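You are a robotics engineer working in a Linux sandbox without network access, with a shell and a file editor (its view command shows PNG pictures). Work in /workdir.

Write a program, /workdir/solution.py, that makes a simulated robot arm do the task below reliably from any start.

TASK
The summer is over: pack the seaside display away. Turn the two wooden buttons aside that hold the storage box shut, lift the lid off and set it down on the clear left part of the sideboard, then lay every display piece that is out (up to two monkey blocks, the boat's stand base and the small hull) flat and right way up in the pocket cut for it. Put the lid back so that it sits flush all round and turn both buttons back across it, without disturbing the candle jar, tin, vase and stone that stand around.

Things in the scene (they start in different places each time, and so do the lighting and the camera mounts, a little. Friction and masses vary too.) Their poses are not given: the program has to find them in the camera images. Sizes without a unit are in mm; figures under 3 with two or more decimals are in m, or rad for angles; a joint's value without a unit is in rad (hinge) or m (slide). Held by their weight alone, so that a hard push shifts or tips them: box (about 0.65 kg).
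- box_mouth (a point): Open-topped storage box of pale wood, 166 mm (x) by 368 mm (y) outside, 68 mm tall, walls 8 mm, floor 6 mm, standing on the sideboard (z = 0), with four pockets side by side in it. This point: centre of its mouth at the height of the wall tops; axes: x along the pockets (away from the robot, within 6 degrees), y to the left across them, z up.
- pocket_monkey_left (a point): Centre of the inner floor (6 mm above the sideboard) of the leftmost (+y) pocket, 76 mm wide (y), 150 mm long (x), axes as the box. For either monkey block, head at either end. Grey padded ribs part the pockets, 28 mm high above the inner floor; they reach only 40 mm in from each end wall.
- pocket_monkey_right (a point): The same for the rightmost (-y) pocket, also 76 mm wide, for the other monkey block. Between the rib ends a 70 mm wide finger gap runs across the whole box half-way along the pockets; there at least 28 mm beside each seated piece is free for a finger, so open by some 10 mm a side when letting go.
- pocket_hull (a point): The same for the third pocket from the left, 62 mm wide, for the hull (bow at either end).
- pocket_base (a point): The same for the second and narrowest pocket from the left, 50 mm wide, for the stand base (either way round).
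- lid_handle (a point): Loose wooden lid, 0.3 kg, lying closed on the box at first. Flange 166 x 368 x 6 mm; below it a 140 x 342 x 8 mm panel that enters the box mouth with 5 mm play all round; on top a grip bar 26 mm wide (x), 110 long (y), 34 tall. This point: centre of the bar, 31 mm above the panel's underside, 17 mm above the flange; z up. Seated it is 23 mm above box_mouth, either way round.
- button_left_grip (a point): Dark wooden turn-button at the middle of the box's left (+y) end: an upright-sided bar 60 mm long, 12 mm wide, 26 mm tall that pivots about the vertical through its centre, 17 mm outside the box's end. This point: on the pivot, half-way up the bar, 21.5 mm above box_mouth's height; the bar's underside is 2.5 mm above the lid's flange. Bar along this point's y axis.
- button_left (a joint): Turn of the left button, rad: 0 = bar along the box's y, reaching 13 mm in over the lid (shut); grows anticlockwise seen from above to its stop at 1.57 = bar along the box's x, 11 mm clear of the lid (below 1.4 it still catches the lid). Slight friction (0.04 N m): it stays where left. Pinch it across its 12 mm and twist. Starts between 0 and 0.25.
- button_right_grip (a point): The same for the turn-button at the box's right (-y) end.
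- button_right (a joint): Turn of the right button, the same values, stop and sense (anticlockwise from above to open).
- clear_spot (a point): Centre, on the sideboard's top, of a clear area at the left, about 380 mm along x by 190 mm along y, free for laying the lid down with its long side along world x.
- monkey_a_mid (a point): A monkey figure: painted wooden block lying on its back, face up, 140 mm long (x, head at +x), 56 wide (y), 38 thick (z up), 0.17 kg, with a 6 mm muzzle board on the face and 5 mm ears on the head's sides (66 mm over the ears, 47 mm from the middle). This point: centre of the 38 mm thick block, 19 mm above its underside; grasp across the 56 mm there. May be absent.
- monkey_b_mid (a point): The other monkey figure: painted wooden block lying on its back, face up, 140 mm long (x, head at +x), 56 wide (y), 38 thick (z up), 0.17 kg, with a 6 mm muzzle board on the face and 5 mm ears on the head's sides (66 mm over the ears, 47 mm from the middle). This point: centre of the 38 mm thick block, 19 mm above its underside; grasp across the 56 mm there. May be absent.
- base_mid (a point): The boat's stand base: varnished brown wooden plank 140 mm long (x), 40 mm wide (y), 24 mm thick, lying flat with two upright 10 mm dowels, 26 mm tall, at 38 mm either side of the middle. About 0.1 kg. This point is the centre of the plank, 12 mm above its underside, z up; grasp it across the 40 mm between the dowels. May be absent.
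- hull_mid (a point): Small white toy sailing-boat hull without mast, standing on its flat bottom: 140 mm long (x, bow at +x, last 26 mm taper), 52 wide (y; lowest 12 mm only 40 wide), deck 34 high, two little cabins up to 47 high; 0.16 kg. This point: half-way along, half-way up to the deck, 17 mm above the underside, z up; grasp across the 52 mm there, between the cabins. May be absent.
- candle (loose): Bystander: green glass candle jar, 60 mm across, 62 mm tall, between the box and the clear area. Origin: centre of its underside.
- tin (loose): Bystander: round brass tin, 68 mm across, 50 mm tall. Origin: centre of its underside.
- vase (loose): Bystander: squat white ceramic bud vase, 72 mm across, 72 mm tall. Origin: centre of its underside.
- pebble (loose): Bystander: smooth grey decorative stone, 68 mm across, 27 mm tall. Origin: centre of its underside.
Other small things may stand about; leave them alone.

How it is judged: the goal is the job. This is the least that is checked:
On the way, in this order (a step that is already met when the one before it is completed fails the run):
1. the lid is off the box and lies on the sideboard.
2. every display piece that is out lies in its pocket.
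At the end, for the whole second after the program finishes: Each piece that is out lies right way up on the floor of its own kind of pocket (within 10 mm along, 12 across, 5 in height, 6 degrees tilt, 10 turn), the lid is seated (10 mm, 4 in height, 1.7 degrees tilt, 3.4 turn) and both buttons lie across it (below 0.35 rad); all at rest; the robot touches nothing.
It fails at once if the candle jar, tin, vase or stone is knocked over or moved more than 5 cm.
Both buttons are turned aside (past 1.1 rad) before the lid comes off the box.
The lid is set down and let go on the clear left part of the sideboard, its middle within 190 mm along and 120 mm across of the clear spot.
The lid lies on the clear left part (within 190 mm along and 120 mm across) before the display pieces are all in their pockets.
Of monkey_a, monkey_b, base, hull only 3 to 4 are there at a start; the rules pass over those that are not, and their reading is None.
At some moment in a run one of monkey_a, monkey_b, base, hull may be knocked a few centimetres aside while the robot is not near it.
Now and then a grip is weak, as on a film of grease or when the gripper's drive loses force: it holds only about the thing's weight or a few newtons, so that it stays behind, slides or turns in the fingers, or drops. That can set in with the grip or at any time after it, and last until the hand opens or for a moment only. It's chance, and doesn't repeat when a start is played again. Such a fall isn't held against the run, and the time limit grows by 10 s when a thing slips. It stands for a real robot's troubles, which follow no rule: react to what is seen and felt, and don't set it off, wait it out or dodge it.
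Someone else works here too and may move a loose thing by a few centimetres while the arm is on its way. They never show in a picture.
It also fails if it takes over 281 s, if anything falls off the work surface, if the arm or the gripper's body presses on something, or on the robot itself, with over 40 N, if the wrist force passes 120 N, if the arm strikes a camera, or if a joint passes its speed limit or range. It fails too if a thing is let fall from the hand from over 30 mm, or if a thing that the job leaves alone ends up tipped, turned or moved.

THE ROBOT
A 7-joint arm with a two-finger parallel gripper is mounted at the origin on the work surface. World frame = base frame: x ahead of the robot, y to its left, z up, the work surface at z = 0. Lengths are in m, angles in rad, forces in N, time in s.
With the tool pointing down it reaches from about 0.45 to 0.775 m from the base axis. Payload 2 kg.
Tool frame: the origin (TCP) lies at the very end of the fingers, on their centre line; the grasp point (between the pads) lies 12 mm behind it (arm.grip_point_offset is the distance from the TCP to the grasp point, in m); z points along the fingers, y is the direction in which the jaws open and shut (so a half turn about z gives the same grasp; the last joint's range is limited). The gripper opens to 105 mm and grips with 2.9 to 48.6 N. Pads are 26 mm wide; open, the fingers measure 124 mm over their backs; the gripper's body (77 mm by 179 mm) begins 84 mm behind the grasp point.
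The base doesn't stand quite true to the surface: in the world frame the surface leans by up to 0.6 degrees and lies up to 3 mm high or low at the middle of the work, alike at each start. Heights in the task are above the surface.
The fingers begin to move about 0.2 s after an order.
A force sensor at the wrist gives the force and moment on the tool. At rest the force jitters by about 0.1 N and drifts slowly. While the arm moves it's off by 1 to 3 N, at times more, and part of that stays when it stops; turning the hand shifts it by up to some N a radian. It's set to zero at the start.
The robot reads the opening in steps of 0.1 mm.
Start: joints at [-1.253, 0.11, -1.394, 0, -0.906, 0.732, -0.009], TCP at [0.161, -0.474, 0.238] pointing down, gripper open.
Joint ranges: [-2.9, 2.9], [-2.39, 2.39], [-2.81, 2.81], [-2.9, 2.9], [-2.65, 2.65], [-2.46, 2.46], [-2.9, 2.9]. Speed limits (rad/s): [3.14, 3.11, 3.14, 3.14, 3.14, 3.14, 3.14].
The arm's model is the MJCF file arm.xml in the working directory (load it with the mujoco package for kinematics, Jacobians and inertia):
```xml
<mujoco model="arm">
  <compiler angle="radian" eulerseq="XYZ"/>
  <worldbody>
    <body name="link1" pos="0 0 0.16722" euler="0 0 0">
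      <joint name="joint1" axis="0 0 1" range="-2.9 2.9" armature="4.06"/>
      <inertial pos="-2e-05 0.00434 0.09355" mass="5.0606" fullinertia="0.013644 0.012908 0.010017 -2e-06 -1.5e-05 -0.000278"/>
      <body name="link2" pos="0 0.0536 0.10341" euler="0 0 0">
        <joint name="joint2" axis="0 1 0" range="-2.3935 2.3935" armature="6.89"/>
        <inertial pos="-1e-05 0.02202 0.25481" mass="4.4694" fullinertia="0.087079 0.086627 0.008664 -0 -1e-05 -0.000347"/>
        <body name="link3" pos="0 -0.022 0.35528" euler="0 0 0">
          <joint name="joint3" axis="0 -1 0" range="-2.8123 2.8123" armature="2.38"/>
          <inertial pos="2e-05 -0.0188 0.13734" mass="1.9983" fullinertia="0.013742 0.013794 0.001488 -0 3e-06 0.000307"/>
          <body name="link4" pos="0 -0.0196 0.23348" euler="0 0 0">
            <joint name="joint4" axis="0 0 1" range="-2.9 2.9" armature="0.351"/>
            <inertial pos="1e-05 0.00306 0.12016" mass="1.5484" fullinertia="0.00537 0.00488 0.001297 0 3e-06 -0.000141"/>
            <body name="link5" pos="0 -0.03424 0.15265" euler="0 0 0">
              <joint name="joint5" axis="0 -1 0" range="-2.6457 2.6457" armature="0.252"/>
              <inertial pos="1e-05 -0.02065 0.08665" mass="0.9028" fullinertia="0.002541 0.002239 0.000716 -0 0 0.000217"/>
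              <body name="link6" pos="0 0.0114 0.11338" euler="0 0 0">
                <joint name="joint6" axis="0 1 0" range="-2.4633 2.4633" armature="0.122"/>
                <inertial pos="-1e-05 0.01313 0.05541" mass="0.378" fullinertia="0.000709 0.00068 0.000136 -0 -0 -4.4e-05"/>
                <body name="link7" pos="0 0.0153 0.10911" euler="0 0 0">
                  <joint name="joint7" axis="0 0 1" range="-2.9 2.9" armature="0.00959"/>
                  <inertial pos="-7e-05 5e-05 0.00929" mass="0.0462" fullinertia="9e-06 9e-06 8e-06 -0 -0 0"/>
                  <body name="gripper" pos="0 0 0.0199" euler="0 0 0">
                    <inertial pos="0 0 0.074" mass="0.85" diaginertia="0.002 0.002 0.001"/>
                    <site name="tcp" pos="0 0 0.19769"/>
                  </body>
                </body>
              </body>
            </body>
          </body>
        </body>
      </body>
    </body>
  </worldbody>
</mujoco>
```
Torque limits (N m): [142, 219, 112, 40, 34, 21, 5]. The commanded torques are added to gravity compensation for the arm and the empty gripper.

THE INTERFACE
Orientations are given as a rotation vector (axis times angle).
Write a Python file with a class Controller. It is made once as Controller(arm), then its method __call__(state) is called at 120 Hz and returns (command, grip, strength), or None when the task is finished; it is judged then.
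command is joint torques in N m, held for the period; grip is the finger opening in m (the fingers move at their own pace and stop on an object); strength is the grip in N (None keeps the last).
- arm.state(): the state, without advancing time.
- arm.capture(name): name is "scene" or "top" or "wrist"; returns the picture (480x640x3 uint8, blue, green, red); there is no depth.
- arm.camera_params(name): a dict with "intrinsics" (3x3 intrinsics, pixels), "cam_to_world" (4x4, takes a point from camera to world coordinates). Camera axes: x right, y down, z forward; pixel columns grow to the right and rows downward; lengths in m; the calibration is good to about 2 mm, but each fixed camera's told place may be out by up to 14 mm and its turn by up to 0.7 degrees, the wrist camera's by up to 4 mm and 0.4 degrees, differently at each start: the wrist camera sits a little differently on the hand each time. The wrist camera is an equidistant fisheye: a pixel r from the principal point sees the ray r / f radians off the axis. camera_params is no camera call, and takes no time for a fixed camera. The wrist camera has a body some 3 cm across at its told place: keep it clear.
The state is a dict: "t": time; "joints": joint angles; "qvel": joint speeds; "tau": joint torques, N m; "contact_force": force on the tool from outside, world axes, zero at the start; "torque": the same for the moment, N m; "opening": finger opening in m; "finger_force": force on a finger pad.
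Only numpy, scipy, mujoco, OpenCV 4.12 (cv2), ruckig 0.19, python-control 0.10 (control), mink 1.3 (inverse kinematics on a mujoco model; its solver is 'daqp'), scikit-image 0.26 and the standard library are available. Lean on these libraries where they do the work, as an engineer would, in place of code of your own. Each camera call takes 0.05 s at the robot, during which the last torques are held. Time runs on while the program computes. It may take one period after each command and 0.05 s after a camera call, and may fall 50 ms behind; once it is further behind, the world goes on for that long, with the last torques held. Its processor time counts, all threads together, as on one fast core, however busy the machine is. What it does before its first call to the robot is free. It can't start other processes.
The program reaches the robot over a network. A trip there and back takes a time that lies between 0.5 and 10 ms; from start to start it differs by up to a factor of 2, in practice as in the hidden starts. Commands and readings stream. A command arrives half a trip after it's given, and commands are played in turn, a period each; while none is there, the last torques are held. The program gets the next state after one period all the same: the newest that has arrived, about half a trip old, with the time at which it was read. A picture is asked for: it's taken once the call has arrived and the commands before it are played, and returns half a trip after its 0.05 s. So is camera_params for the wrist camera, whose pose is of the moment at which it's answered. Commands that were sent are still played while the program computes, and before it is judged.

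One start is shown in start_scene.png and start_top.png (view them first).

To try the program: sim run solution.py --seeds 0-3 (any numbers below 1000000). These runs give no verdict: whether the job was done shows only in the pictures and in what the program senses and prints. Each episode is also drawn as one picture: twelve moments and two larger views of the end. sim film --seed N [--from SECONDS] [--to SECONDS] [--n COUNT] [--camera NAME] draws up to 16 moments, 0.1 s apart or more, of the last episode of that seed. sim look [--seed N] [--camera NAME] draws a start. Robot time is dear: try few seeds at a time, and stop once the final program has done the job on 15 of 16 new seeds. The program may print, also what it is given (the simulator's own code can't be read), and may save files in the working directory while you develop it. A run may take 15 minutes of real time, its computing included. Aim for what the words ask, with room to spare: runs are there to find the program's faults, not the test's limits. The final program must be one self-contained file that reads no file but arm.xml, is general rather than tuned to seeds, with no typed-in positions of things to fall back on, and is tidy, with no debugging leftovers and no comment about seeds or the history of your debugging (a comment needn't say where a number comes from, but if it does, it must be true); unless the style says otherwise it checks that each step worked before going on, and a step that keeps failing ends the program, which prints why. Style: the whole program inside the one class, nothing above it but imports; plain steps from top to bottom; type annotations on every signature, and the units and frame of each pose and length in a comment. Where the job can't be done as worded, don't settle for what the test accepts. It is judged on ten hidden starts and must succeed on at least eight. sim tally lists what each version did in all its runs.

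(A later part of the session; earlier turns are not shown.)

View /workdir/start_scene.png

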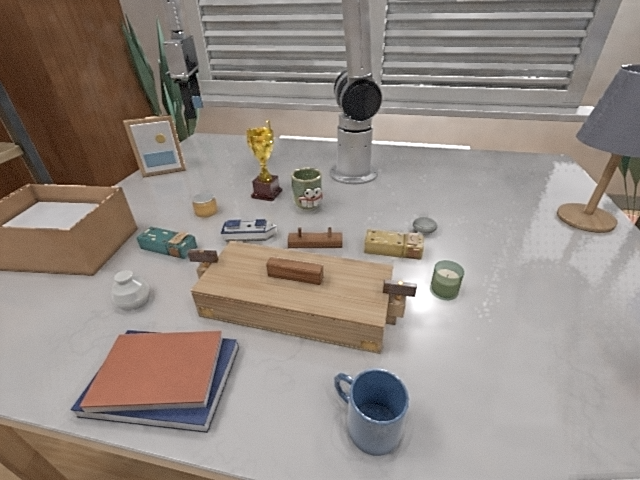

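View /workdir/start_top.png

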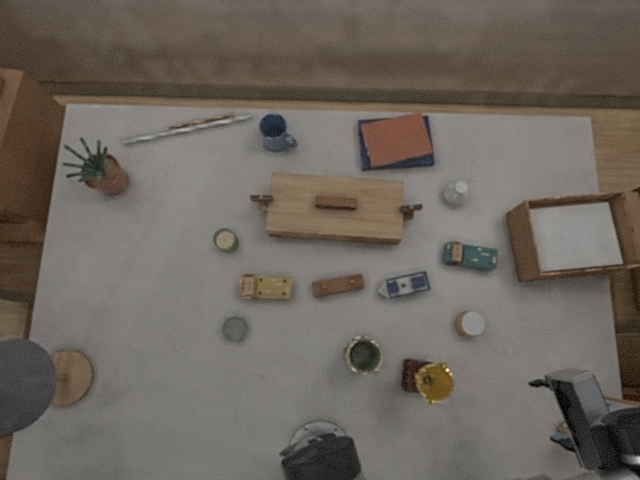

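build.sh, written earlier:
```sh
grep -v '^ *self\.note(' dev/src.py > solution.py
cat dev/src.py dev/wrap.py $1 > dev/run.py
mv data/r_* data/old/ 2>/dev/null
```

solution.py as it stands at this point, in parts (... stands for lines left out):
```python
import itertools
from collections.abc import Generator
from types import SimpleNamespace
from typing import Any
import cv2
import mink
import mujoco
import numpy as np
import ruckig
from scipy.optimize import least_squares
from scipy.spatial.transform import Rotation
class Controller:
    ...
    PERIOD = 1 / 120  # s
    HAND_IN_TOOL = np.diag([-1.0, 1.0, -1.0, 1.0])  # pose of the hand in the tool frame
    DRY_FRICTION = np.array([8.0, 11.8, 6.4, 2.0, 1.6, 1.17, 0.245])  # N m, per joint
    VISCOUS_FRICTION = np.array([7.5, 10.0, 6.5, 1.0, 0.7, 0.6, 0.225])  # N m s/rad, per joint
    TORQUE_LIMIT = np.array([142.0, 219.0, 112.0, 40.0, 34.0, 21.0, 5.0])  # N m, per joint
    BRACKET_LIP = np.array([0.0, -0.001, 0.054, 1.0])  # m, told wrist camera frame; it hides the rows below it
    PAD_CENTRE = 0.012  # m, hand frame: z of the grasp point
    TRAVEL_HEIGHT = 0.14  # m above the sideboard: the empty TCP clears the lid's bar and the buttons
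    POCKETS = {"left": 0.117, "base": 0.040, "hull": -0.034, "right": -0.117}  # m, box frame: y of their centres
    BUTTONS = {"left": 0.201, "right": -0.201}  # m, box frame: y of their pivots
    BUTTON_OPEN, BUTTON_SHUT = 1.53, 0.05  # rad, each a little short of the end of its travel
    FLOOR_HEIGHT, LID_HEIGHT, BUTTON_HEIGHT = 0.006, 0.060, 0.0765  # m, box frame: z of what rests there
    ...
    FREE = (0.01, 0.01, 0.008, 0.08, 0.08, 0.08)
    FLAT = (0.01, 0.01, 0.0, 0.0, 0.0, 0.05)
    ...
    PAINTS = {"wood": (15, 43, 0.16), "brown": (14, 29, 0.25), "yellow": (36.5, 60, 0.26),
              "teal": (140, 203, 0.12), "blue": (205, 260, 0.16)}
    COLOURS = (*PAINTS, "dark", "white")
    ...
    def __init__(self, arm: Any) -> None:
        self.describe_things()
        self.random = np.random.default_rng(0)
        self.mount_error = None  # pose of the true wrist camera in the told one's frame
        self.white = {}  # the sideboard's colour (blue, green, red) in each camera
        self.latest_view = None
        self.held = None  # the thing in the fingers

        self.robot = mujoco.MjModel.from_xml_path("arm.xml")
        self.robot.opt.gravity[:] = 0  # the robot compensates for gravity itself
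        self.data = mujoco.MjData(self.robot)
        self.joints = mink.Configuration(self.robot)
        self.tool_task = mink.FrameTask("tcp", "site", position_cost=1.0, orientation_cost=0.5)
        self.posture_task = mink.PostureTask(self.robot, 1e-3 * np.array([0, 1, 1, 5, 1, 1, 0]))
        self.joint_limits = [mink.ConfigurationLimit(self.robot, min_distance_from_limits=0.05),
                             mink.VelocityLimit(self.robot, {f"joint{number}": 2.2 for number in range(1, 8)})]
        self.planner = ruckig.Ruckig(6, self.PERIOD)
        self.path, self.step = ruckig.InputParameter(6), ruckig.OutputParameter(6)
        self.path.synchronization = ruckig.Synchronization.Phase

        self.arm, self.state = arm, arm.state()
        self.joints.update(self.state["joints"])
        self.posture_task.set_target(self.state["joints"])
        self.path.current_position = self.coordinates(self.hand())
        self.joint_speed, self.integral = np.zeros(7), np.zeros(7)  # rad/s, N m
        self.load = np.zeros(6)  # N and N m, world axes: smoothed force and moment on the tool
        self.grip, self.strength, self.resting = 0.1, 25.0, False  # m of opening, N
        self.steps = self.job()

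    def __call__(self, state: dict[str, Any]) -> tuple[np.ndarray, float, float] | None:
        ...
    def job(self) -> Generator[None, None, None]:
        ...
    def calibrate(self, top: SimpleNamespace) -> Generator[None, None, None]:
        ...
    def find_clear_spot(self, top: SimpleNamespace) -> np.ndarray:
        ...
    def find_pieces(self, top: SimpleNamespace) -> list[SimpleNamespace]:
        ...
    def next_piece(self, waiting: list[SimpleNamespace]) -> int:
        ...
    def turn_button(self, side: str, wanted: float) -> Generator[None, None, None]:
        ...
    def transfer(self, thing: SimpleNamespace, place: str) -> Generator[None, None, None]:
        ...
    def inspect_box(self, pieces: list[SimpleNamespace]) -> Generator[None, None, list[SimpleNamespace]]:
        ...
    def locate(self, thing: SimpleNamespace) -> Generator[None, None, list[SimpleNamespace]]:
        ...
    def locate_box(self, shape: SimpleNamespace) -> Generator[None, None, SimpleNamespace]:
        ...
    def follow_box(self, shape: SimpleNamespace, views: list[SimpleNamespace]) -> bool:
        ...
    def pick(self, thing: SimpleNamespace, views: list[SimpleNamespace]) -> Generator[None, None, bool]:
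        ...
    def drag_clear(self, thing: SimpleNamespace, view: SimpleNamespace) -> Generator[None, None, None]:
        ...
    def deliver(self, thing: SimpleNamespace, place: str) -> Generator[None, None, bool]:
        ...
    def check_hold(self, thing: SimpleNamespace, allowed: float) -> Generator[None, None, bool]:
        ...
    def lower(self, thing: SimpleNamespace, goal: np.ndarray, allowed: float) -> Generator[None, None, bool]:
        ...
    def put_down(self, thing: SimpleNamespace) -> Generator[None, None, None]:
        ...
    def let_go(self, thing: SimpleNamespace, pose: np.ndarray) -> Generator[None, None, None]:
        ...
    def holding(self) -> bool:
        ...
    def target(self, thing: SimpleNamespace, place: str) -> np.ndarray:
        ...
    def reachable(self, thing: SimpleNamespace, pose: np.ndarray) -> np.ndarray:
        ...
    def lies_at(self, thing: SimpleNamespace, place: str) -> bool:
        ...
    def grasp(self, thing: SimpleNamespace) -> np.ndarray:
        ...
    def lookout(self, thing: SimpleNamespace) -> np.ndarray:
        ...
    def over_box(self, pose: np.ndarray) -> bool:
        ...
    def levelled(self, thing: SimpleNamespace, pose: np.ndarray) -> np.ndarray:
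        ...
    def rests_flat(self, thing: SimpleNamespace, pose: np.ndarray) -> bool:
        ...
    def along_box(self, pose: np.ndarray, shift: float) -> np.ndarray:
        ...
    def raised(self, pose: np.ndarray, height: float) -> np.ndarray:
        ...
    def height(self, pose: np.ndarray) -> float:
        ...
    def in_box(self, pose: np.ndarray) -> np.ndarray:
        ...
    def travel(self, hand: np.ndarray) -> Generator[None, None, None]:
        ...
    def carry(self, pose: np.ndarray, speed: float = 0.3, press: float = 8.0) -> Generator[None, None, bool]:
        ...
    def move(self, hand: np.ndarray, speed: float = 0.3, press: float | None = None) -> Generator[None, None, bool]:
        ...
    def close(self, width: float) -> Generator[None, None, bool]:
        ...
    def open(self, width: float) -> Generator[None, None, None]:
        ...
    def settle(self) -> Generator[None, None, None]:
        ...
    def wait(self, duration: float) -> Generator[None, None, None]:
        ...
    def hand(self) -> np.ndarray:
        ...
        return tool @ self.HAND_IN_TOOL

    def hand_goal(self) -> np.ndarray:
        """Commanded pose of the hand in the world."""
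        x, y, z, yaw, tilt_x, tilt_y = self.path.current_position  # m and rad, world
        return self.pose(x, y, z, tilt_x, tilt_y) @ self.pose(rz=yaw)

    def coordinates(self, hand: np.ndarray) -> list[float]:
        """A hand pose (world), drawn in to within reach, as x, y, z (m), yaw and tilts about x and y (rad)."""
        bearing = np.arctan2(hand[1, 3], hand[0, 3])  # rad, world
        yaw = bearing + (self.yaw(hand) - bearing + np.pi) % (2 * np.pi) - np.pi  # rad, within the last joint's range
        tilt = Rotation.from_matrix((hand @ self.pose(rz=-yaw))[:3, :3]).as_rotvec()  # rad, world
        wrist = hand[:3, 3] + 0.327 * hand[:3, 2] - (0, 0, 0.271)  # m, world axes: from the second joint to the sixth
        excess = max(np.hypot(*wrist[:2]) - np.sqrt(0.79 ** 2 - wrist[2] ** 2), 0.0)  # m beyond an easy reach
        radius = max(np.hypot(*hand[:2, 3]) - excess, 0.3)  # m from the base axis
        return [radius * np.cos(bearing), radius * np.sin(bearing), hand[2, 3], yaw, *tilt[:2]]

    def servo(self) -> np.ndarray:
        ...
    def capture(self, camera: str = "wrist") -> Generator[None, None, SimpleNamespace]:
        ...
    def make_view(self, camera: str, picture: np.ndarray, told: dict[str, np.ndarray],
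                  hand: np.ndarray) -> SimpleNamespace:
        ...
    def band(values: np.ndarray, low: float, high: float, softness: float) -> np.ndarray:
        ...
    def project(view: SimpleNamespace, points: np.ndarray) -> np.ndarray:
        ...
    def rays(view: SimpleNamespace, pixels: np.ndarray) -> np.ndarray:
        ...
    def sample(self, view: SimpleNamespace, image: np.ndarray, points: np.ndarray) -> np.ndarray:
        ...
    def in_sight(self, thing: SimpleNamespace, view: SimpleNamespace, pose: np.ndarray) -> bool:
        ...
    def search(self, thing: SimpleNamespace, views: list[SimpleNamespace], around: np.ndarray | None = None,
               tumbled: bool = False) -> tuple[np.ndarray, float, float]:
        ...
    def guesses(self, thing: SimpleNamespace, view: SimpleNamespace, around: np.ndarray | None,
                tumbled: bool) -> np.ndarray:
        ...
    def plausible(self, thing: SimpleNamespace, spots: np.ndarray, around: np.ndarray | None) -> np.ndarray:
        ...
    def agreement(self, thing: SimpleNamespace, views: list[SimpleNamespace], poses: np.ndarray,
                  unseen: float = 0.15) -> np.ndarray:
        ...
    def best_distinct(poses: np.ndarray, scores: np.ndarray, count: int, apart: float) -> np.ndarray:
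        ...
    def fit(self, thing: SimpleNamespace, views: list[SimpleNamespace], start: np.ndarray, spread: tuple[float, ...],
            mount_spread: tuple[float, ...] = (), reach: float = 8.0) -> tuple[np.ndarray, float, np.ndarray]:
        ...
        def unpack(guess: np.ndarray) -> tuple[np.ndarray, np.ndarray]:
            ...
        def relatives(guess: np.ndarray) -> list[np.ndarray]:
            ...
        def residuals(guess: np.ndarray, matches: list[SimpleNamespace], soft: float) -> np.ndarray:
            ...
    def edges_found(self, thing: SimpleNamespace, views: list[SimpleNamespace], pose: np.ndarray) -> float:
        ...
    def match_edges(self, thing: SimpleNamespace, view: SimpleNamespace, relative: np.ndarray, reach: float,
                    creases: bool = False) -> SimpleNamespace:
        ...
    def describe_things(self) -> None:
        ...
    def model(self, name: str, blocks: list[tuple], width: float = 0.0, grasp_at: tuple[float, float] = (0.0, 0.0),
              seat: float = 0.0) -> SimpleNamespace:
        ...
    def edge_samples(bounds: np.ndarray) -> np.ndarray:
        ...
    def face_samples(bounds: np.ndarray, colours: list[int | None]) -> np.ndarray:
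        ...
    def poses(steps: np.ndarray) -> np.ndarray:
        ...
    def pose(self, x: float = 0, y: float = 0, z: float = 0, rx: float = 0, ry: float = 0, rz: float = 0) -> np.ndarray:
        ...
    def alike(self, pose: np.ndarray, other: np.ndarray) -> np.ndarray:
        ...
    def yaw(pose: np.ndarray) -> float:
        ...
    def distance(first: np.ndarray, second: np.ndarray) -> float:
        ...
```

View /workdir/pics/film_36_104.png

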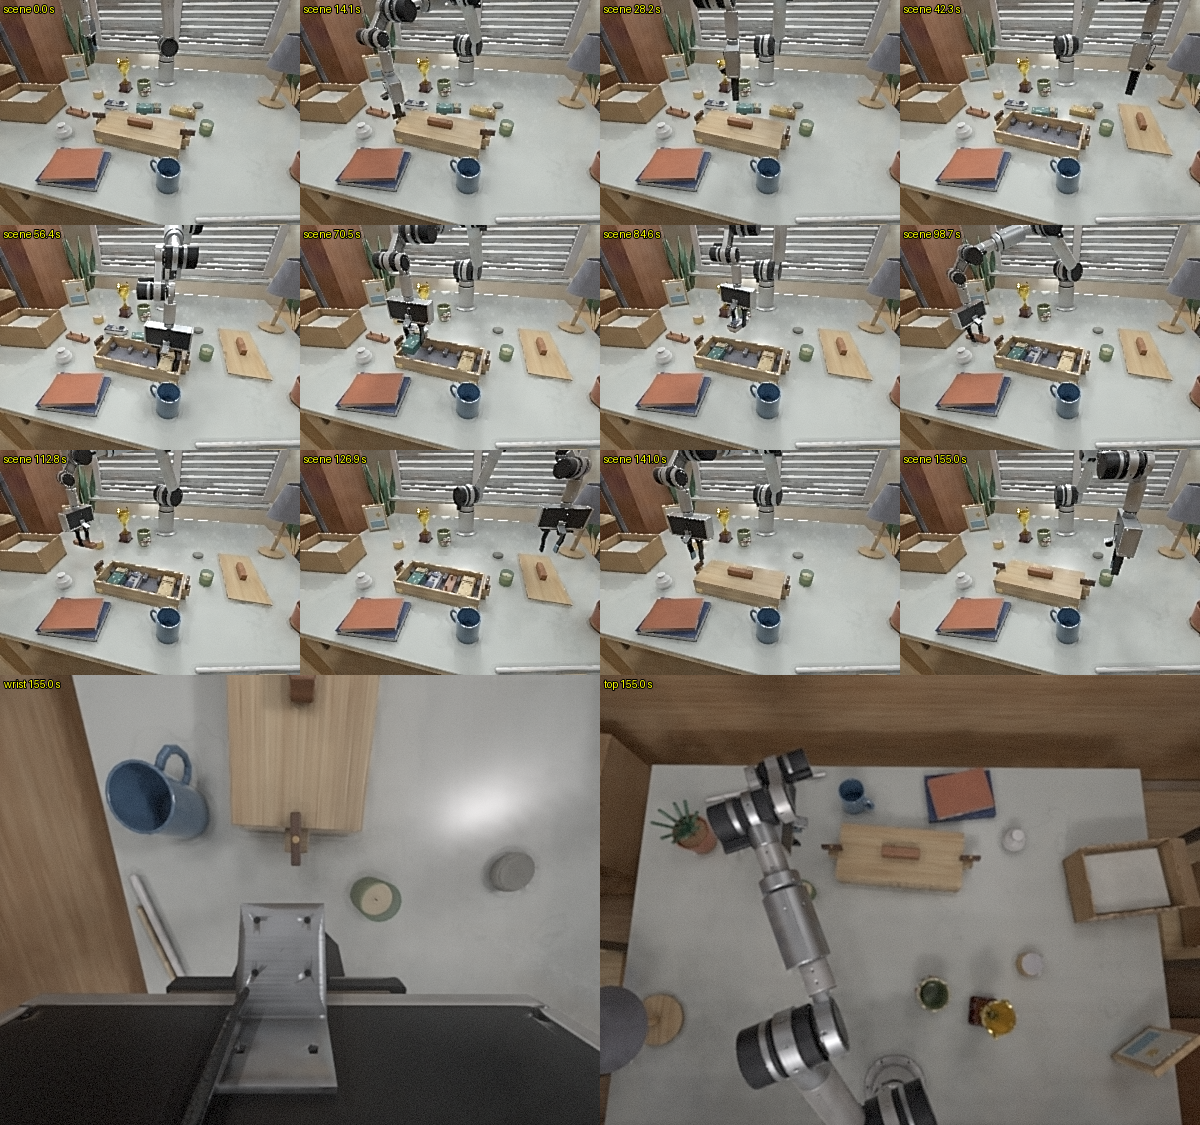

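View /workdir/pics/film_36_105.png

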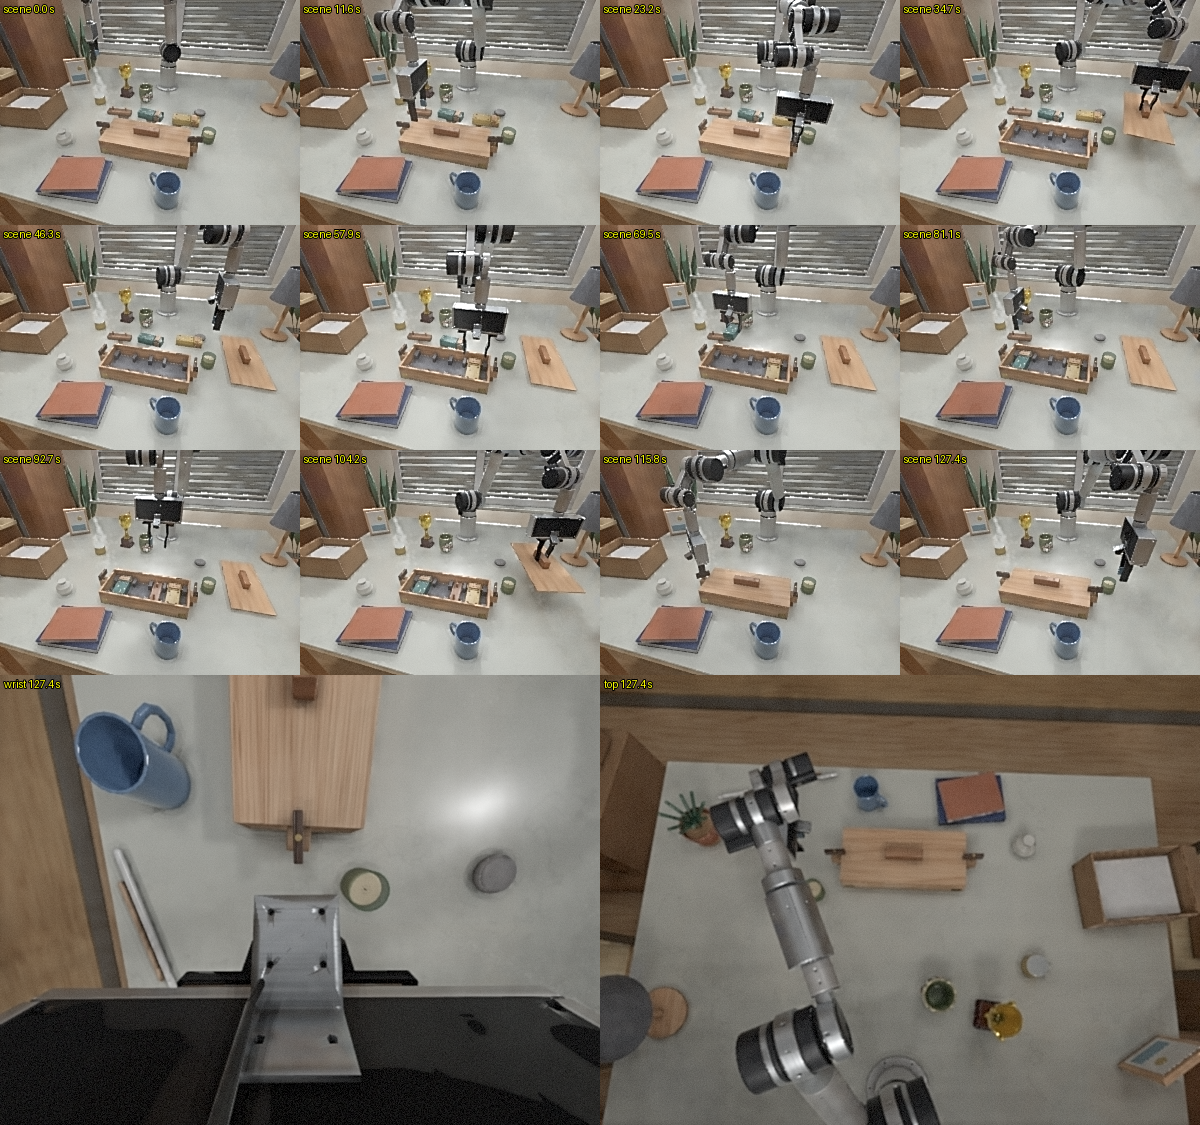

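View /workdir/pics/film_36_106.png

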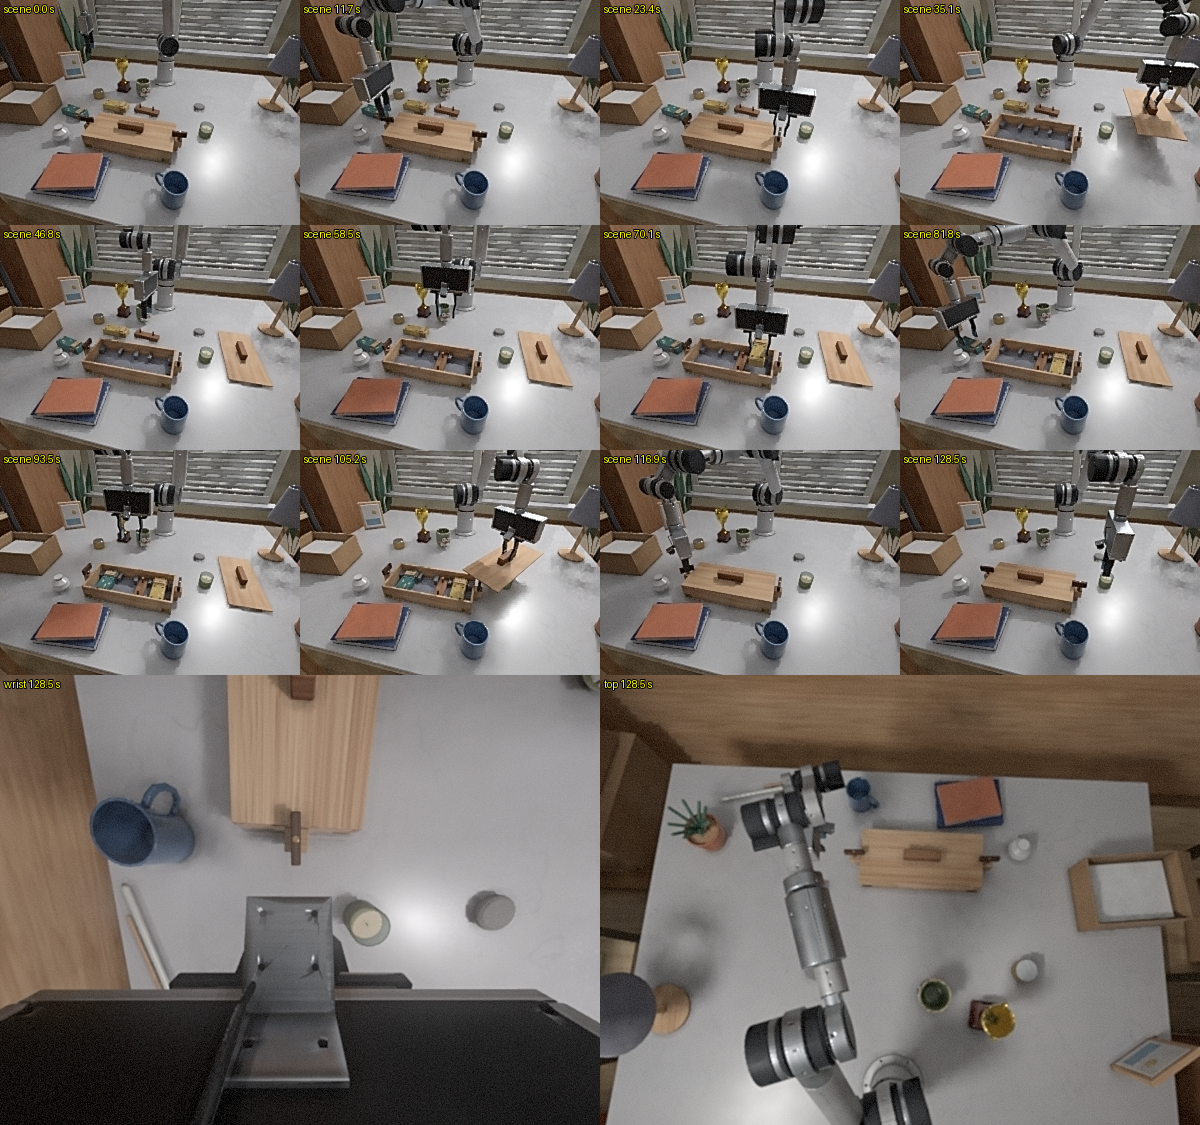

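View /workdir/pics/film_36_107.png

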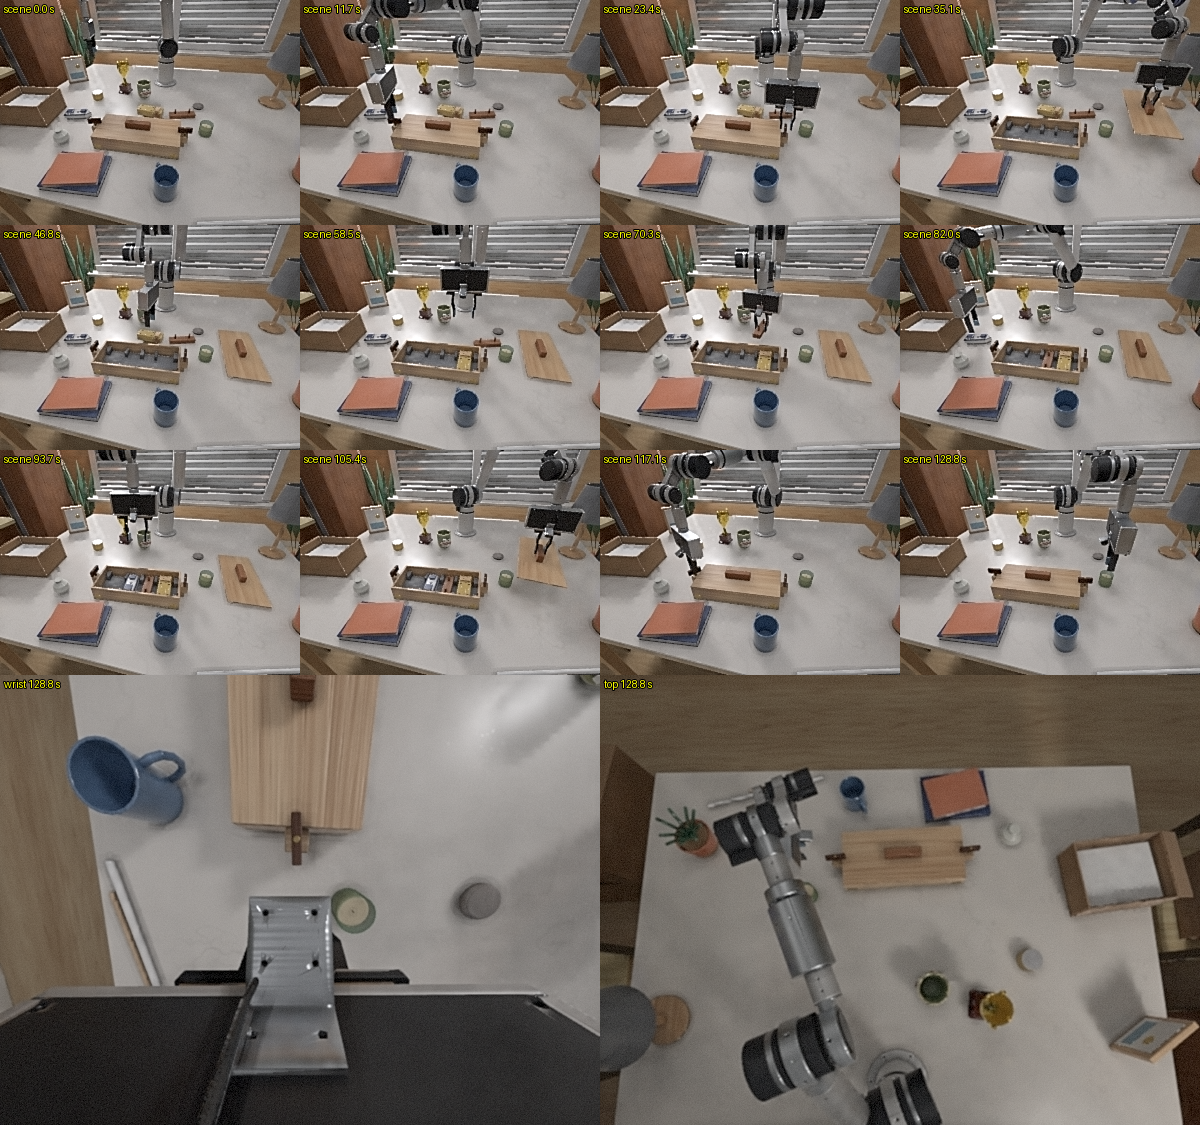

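```bash
cd /workdir && sim run solution.py --seeds 108-111; sim tally | tail -2
```

```text
seed 108: ran (127.03 s, 3.77 s of it while the program computed)
  peaks (forces smoothed over 0.04 s; joint_speed as a share of its limit): {'wrist_N': 7.44, 'joint_speed': 0.56}; upsets: ['monkey_a was moved 27 mm at 11.5 s', 'monkey_b knocked at 53.9 s']
  printed:
    Packed away and buttoned shut after 126 s.
seed 109: ran (168.22 s, 4.67 s of it while the program computed)
  peaks (forces smoothed over 0.04 s; joint_speed as a share of its limit): {'wrist_N': 8.14, 'joint_speed': 0.55}
  printed:
    Packed away and buttoned shut after 167 s.
seed 110: stopped at 10.85 s: the program stopped with an error, or used up its computing time (10.85 s, 1.57 s of it while the program computed)
  peaks (forces smoothed over 0.04 s; joint_speed as a share of its limit): {'wrist_N': 1.29, 'joint_speed': 0.55}
  printed:
    Traceback (most recent call last):
      File "/workdir/solution.py", line 87, in __call__
        next(self.steps)
        ~~~~^^^^^^^^^^^^
      File "/workdir/solution.py", line 106, in job
        yield from self.turn_button(side, self.BUTTON_OPEN)
      File "/workdir/solution.py", line 198, in turn_button
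        yield from self.travel(lookout)
      File "/workdir/solution.py", line 536, in travel
        yield from self.move(hand, speed=0.12, press=5.0)
      File "/workdir/solution.py", line 554, in move
        while self.planner.update(self.path, self.step) == ruckig.Result.Working:
              ~~~~~~~~~~~~~~~~~~~^^^^^^^^^^^^^^^^^^^^^^
    ruckig.RuckigError: 
    [ruckig] error in step 2 in dof: 4 for t sync: 0.000000 input: 
    inp.synchronization = Synchronization.Phase
    inp.current_position = [0.6543117571834266, -0.1399878015604706, 0.1597213946813191, -1.51978674463435, -0.002492682406632824, -0.001038542175873146]
    inp.current_velocity = [-2.775557561562891e-17, 0, 0, 5.551115123125783e-17, 3.05311331771918e-16, 0]
    inp.current_acceleration = [0, 0, 0, 0, 0, 0]
    inp.target_position = [0.6543117571834268, -0.1399878015604706, 0.1597213946813191, -1.51978674463435, -0.002492682406632929, -0.001038542175873146]
    inp.target_velocity = [0, 0, 0, 0, 0, 0]
    inp.target_acceleration = [0, 0, 0, 0, 0, 0]
    inp.max_velocity = [0.12, 0.12, 0.12, 1.4, 0.6, 0.6]
    inp.max_acceleration = [1, 1, 1, 4, 2, 2]
    inp.max_jerk = [8, 8, 8, 30, 15, 15]
    inp.max_position = [inf, inf, inf, inf, inf, inf]
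    inp.min_position = [-inf, -inf, -inf, -inf, -inf, -inf]
seed 111: ran (128.09 s, 3.38 s of it while the program computed)
  peaks (forces smoothed over 0.04 s; joint_speed as a share of its limit): {'wrist_N': 7.96, 'joint_speed': 0.55}; upsets: ['monkey_a knocked at 12.8 s']
  printed:
    Packed away and buttoned shut after 127 s.
seed 108 drawn, picture: /workdir/pics/film_40_108.png
seed 109 drawn, picture: /workdir/pics/film_40_109.png
seed 110 drawn, picture: /workdir/pics/film_40_110.png
seed 111 drawn, picture: /workdir/pics/film_40_111.png
4 run
version 14, dev/run.py: 2 runs, on seeds 0,5; peak wrist force 19 N, highest fall 18 mm, largest shift of a thing to be left alone 8 mm
version 15, solution.py as it stands: 12 runs, on seeds 100-111; peak wrist force 10 N, highest fall 0 mm, largest shift of a thing to be left alone 2 mm
```

View /workdir/pics/film_40_108.png

View /workdir/pics/film_40_109.png

View /workdir/pics/film_40_111.png

```bash
cd /workdir && grep -n "self.path\|self.step\b\|self.planner" dev/src.py dev/wrap.py dev/drop.py dev/block.py; grep -n -A26 "def move" dev/src.py; cat dev/ed.py; python -c "
import ruckig; print(ruckig.RuckigError.__mro__)"
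```

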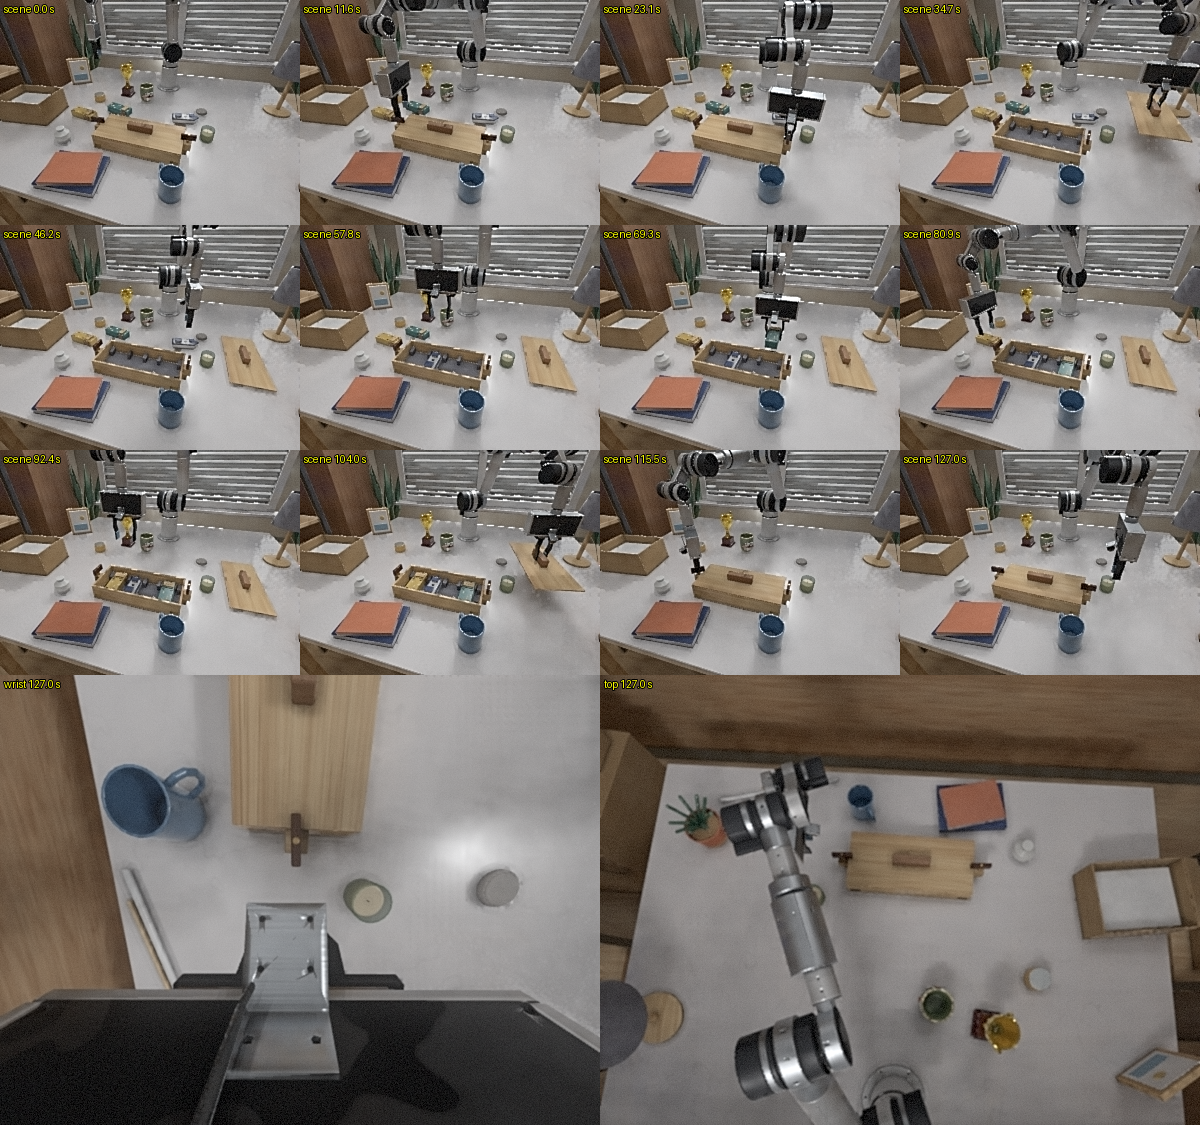

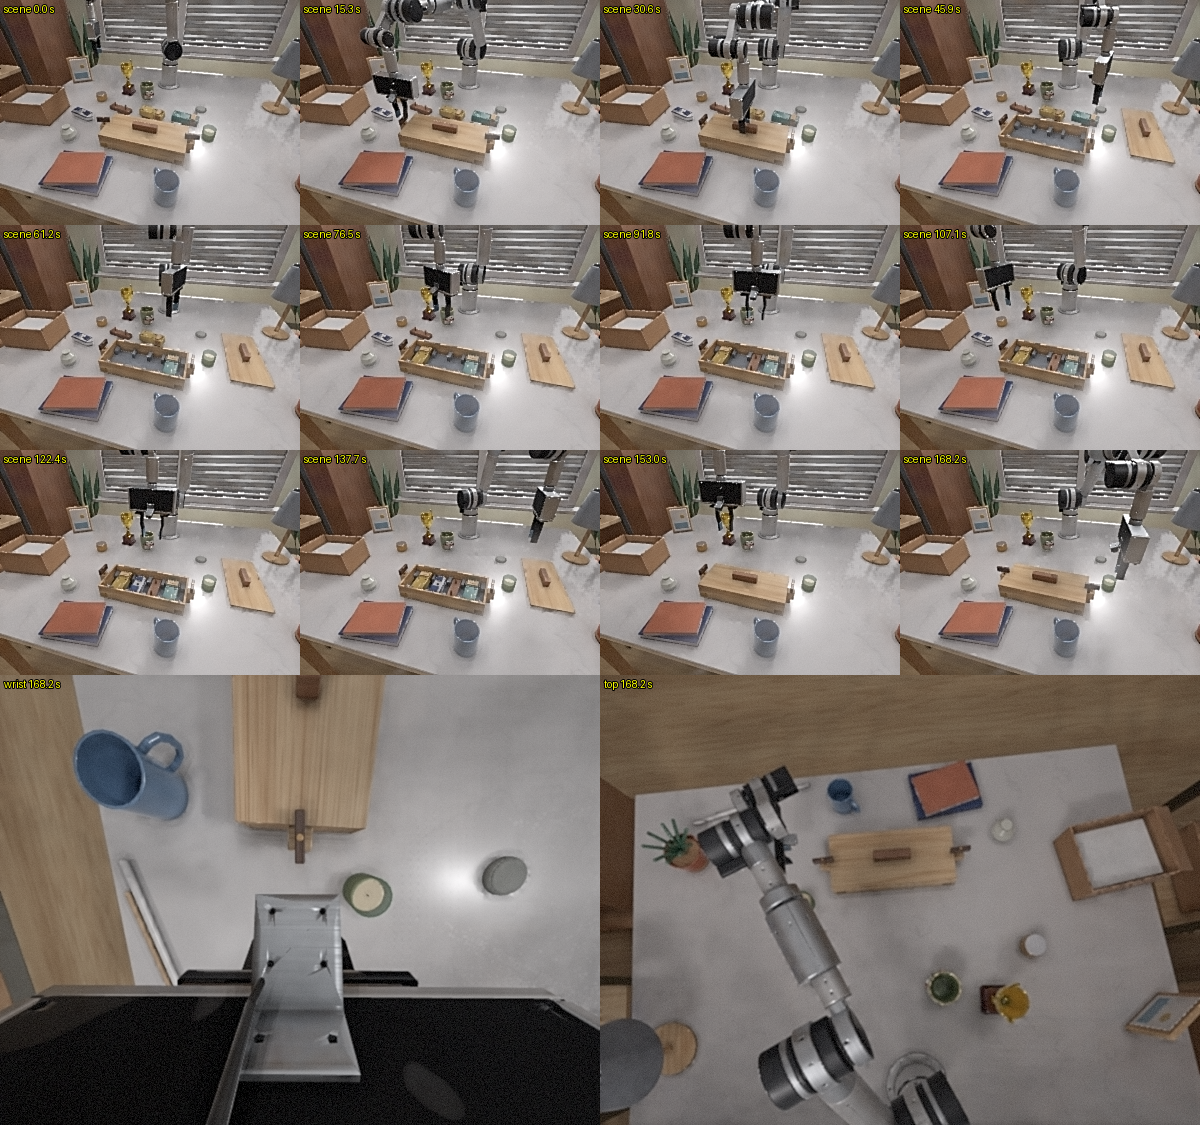

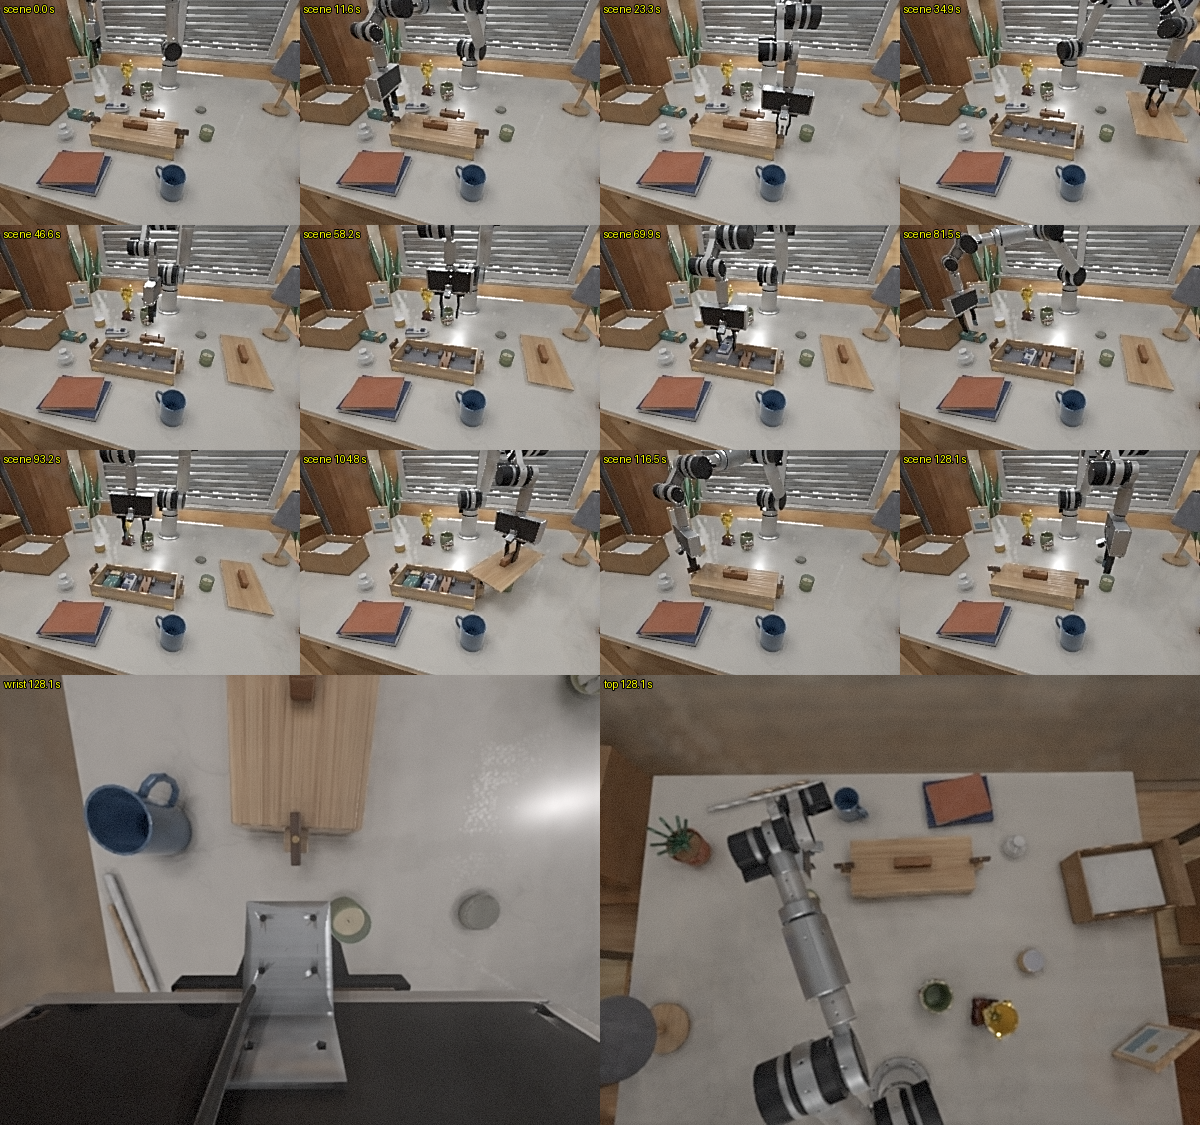

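```text
dev/src.py:70:        self.planner = ruckig.Ruckig(6, self.PERIOD)
dev/src.py:71:        self.path, self.step = ruckig.InputParameter(6), ruckig.OutputParameter(6)
dev/src.py:72:        self.path.synchronization = ruckig.Synchronization.Phase
dev/src.py:77:        self.path.current_position = self.coordinates(self.hand())
dev/src.py:565:        self.path.control_interface = ruckig.ControlInterface.Position
dev/src.py:566:        self.path.target_position = self.coordinates(hand)
dev/src.py:567:        self.path.max_velocity = [speed] * 3 + [1.4, 0.6, 0.6]  # m/s, rad/s
dev/src.py:568:        self.path.max_acceleration = [1.0] * 3 + [4.0, 2.0, 2.0]
dev/src.py:569:        self.path.max_jerk = [8.0] * 3 + [30.0, 15.0, 15.0]
dev/src.py:571:        while self.planner.update(self.path, self.step) == ruckig.Result.Working:
dev/src.py:572:            self.step.pass_to_input(self.path)
dev/src.py:579:                arrived, self.path.control_interface = False, ruckig.ControlInterface.Velocity
dev/src.py:580:                self.path.max_acceleration = [3.0] * 3 + [10.0, 5.0, 5.0]
dev/src.py:581:                self.path.max_jerk = [200.0] * 6
dev/src.py:582:        self.step.pass_to_input(self.path)
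dev/src.py:629:        x, y, z, yaw, tilt_x, tilt_y = self.path.current_position  # m and rad, world
559:    def move(self, hand: np.ndarray, speed: float = 0.3, press: float | None = None) -> Generator[None, None, bool]:
560-        """Move the hand straight to a pose (world) at a speed (m/s); False if it had to stop short.
561-
562-        It stops if it meets a hard push or loses what it holds; with `press` (N) given, also if it is pushed up
563-        by that much or nudged from the side.
564-        """
565-        self.path.control_interface = ruckig.ControlInterface.Position
566-        self.path.target_position = self.coordinates(hand)
567-        self.path.max_velocity = [speed] * 3 + [1.4, 0.6, 0.6]  # m/s, rad/s
568-        self.path.max_acceleration = [1.0] * 3 + [4.0, 2.0, 2.0]
569-        self.path.max_jerk = [8.0] * 3 + [30.0, 15.0, 15.0]
570-        unloaded, was_holding, arrived = self.load.copy(), self.holding(), True
571-        while self.planner.update(self.path, self.step) == ruckig.Result.Working:
572-            self.step.pass_to_input(self.path)
573-            yield
574-            push = self.load - unloaded  # N and N m, world axes
575-            touched = press is not None and (push[2] > press or np.hypot(*push[3:5]) > 1.0)
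576-            struck = np.linalg.norm(self.load[:3]) > np.linalg.norm(unloaded[:3]) + 20.0
577-            if arrived and (touched or struck or (was_holding and not self.holding())):
578-                self.note("STOP", push, self.state["opening"])
579-                arrived, self.path.control_interface = False, ruckig.ControlInterface.Velocity
580-                self.path.max_acceleration = [3.0] * 3 + [10.0, 5.0, 5.0]
581-                self.path.max_jerk = [200.0] * 6
582-        self.step.pass_to_input(self.path)
583-        return arrived
584-
585-    def close(self, width: float) -> Generator[None, None, bool]:
s=open('dev/src.py').read()
def between(a,b,new):
    global s
    i=s.index(a); j=s.index(b,i); s=s[:i]+new+s[j:]
def rep(a,b):
    global s
    assert s.count(a)==1,(a,s.count(a)); s=s.replace(a,b)
def save(): open('dev/src.py','w').write(s)
Traceback (most recent call last):
  File "<string>", line 2, in <module>
    import ruckig; print(ruckig.RuckigError.__mro__)
    ^^^^^^^^^^^^^
ImportError: libstdc++.so.6: cannot open shared object file: No such file or directory
```

```bash
cd /workdir && cp solution.py dev/v15.py && cat > dev/edit14.py <<'E'
from ed import *
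between('        self.planner = ruckig.Ruckig(6','\n        self.arm, self.state =','')
rep('        self.path.current_position = self.coordinates(self.hand())\n',
    '        self.setpoint = self.coordinates(self.hand())  # m and rad, world: where the hand is told to be\n')
between('        self.path.control_interface = ruckig.ControlInterface.Position','    def close(self','''        start, way = self.setpoint, self.coordinates(hand) - self.setpoint  # m and rad, world
        length = np.max(np.abs(way) / (1, 1, 1, 4, 2, 2))  # m, a turn counted as the shift that is as demanding
        if length < 1e-5:
            return True
        planner, path, step = ruckig.Ruckig(1, self.PERIOD), ruckig.InputParameter(1), ruckig.OutputParameter(1)
        path.current_position, path.target_position = [0.0], [length]  # m along the way
        path.max_velocity = [length / np.max(np.abs(way) / (speed, speed, speed, 1.4, 0.6, 0.6))]  # from m/s, rad/s
        path.max_acceleration, path.max_jerk = [1.0], [8.0]  # m/s^2, m/s^3
        unloaded, was_holding, arrived = self.load.copy(), self.holding(), True
        while planner.update(path, step) == ruckig.Result.Working:
            step.pass_to_input(path)
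            self.setpoint = start + way * step.new_position[0] / length
            yield
            push = self.load - unloaded  # N and N m, world axes
            touched = press is not None and (push[2] > press or np.hypot(*push[3:5]) > 1.0)
            struck = np.linalg.norm(self.load[:3]) > np.linalg.norm(unloaded[:3]) + 20.0
            if arrived and (touched or struck or (was_holding and not self.holding())):
                self.note("STOP", push, self.state["opening"])
                arrived, path.control_interface = False, ruckig.ControlInterface.Velocity
                path.max_acceleration, path.max_jerk = [3.0], [200.0]  # m/s^2, m/s^3
        self.setpoint = start + way * step.new_position[0] / length
        return arrived

''')
rep('= self.path.current_position  # m and rad, world','= self.setpoint  # m and rad, world')
rep('def coordinates(self, hand: np.ndarray) -> list[float]:','def coordinates(self, hand: np.ndarray) -> np.ndarray:')
rep('return [radius * np.cos(bearing), radius * np.sin(bearing), hand[2, 3], yaw, *tilt[:2]]','return np.array([radius * np.cos(bearing), radius * np.sin(bearing), hand[2, 3], yaw, *tilt[:2]])')
save()
E
PYTHONPATH=dev python dev/edit14.py && sh dev/build.sh && sed -n 60,82p solution.py && cat > dev/fuzz.py <<'E'
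import sys,time; sys.path[:0]=['.','dev']
import cv2,mujoco,numpy as np, solution, v15
class A:
    def state(s): return dict(t=0,joints=np.array([-1.253,.11,-1.394,0,-.906,.732,-.009]),opening=.05)
def run(mod,N):
    c=mod.Controller(A()); r=np.random.default_rng(1); err=0; T=[]; miss=0; vmax=np.zeros(6); amax=np.zeros(6); goal=c.hand_goal()
    sp=lambda: np.array(c.setpoint if hasattr(c,'setpoint') else c.path.current_position)
    for i in range(N):
        k=r.integers(4)
        if k==0: goal=c.pose(r.uniform(.45,.6),r.uniform(-.2,.2),r.uniform(0,.2),*r.normal(0,.05,2))@c.pose(rz=r.uniform(-1.5,1.5))
        elif k==1: goal=goal@c.pose(z=0.0)
        else: goal=c.hand_goal()@c.pose(*(r.normal(size=6)*10**r.uniform(-17,-1.5)*(r.random(6)<.6)))
        stop=r.integers(0,60) if r.random()<.4 else -1; c.load[:]=0; P=[sp()]*2; g=c.move(goal,speed=r.choice([.3,.3,.12] if k<2 else [.3,.05,.015,.008]),press=4.)
        try:
            n=0
            while True:
                next(g); P.append(sp()); n+=1
                if n==stop: c.load[2]=9
                assert n<20000
        except StopIteration as e:
            P+=[sp()]*2; P=np.array(P); assert np.isfinite(P).all()
            vmax=np.maximum(vmax,np.abs(np.diff(P,axis=0)).max(0)*120); amax=np.maximum(amax,np.abs(np.diff(P,2,axis=0)).max(0)*14400)
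            if e.value: miss=max(miss,np.abs(sp()-c.coordinates(goal)).max())
            T.append(n)
        except Exception as e:
            err+=1; name=type(e).__mro__; c=mod.Controller(A())
    print(mod.__name__,'errors',err,name if err else '','mean steps',np.mean(T),'miss',miss,'v',vmax.round(2),'a',amax.round(1))
run(v15,6000); run(solution,60000)
E
time python dev/fuzz.py
```

```text
python3.13: can't open file '/workdir/dev/fuzz.py': [Errno 2] No such file or directory

real	0m0.020s
user	0m0.016s
sys	0m0.004s
```

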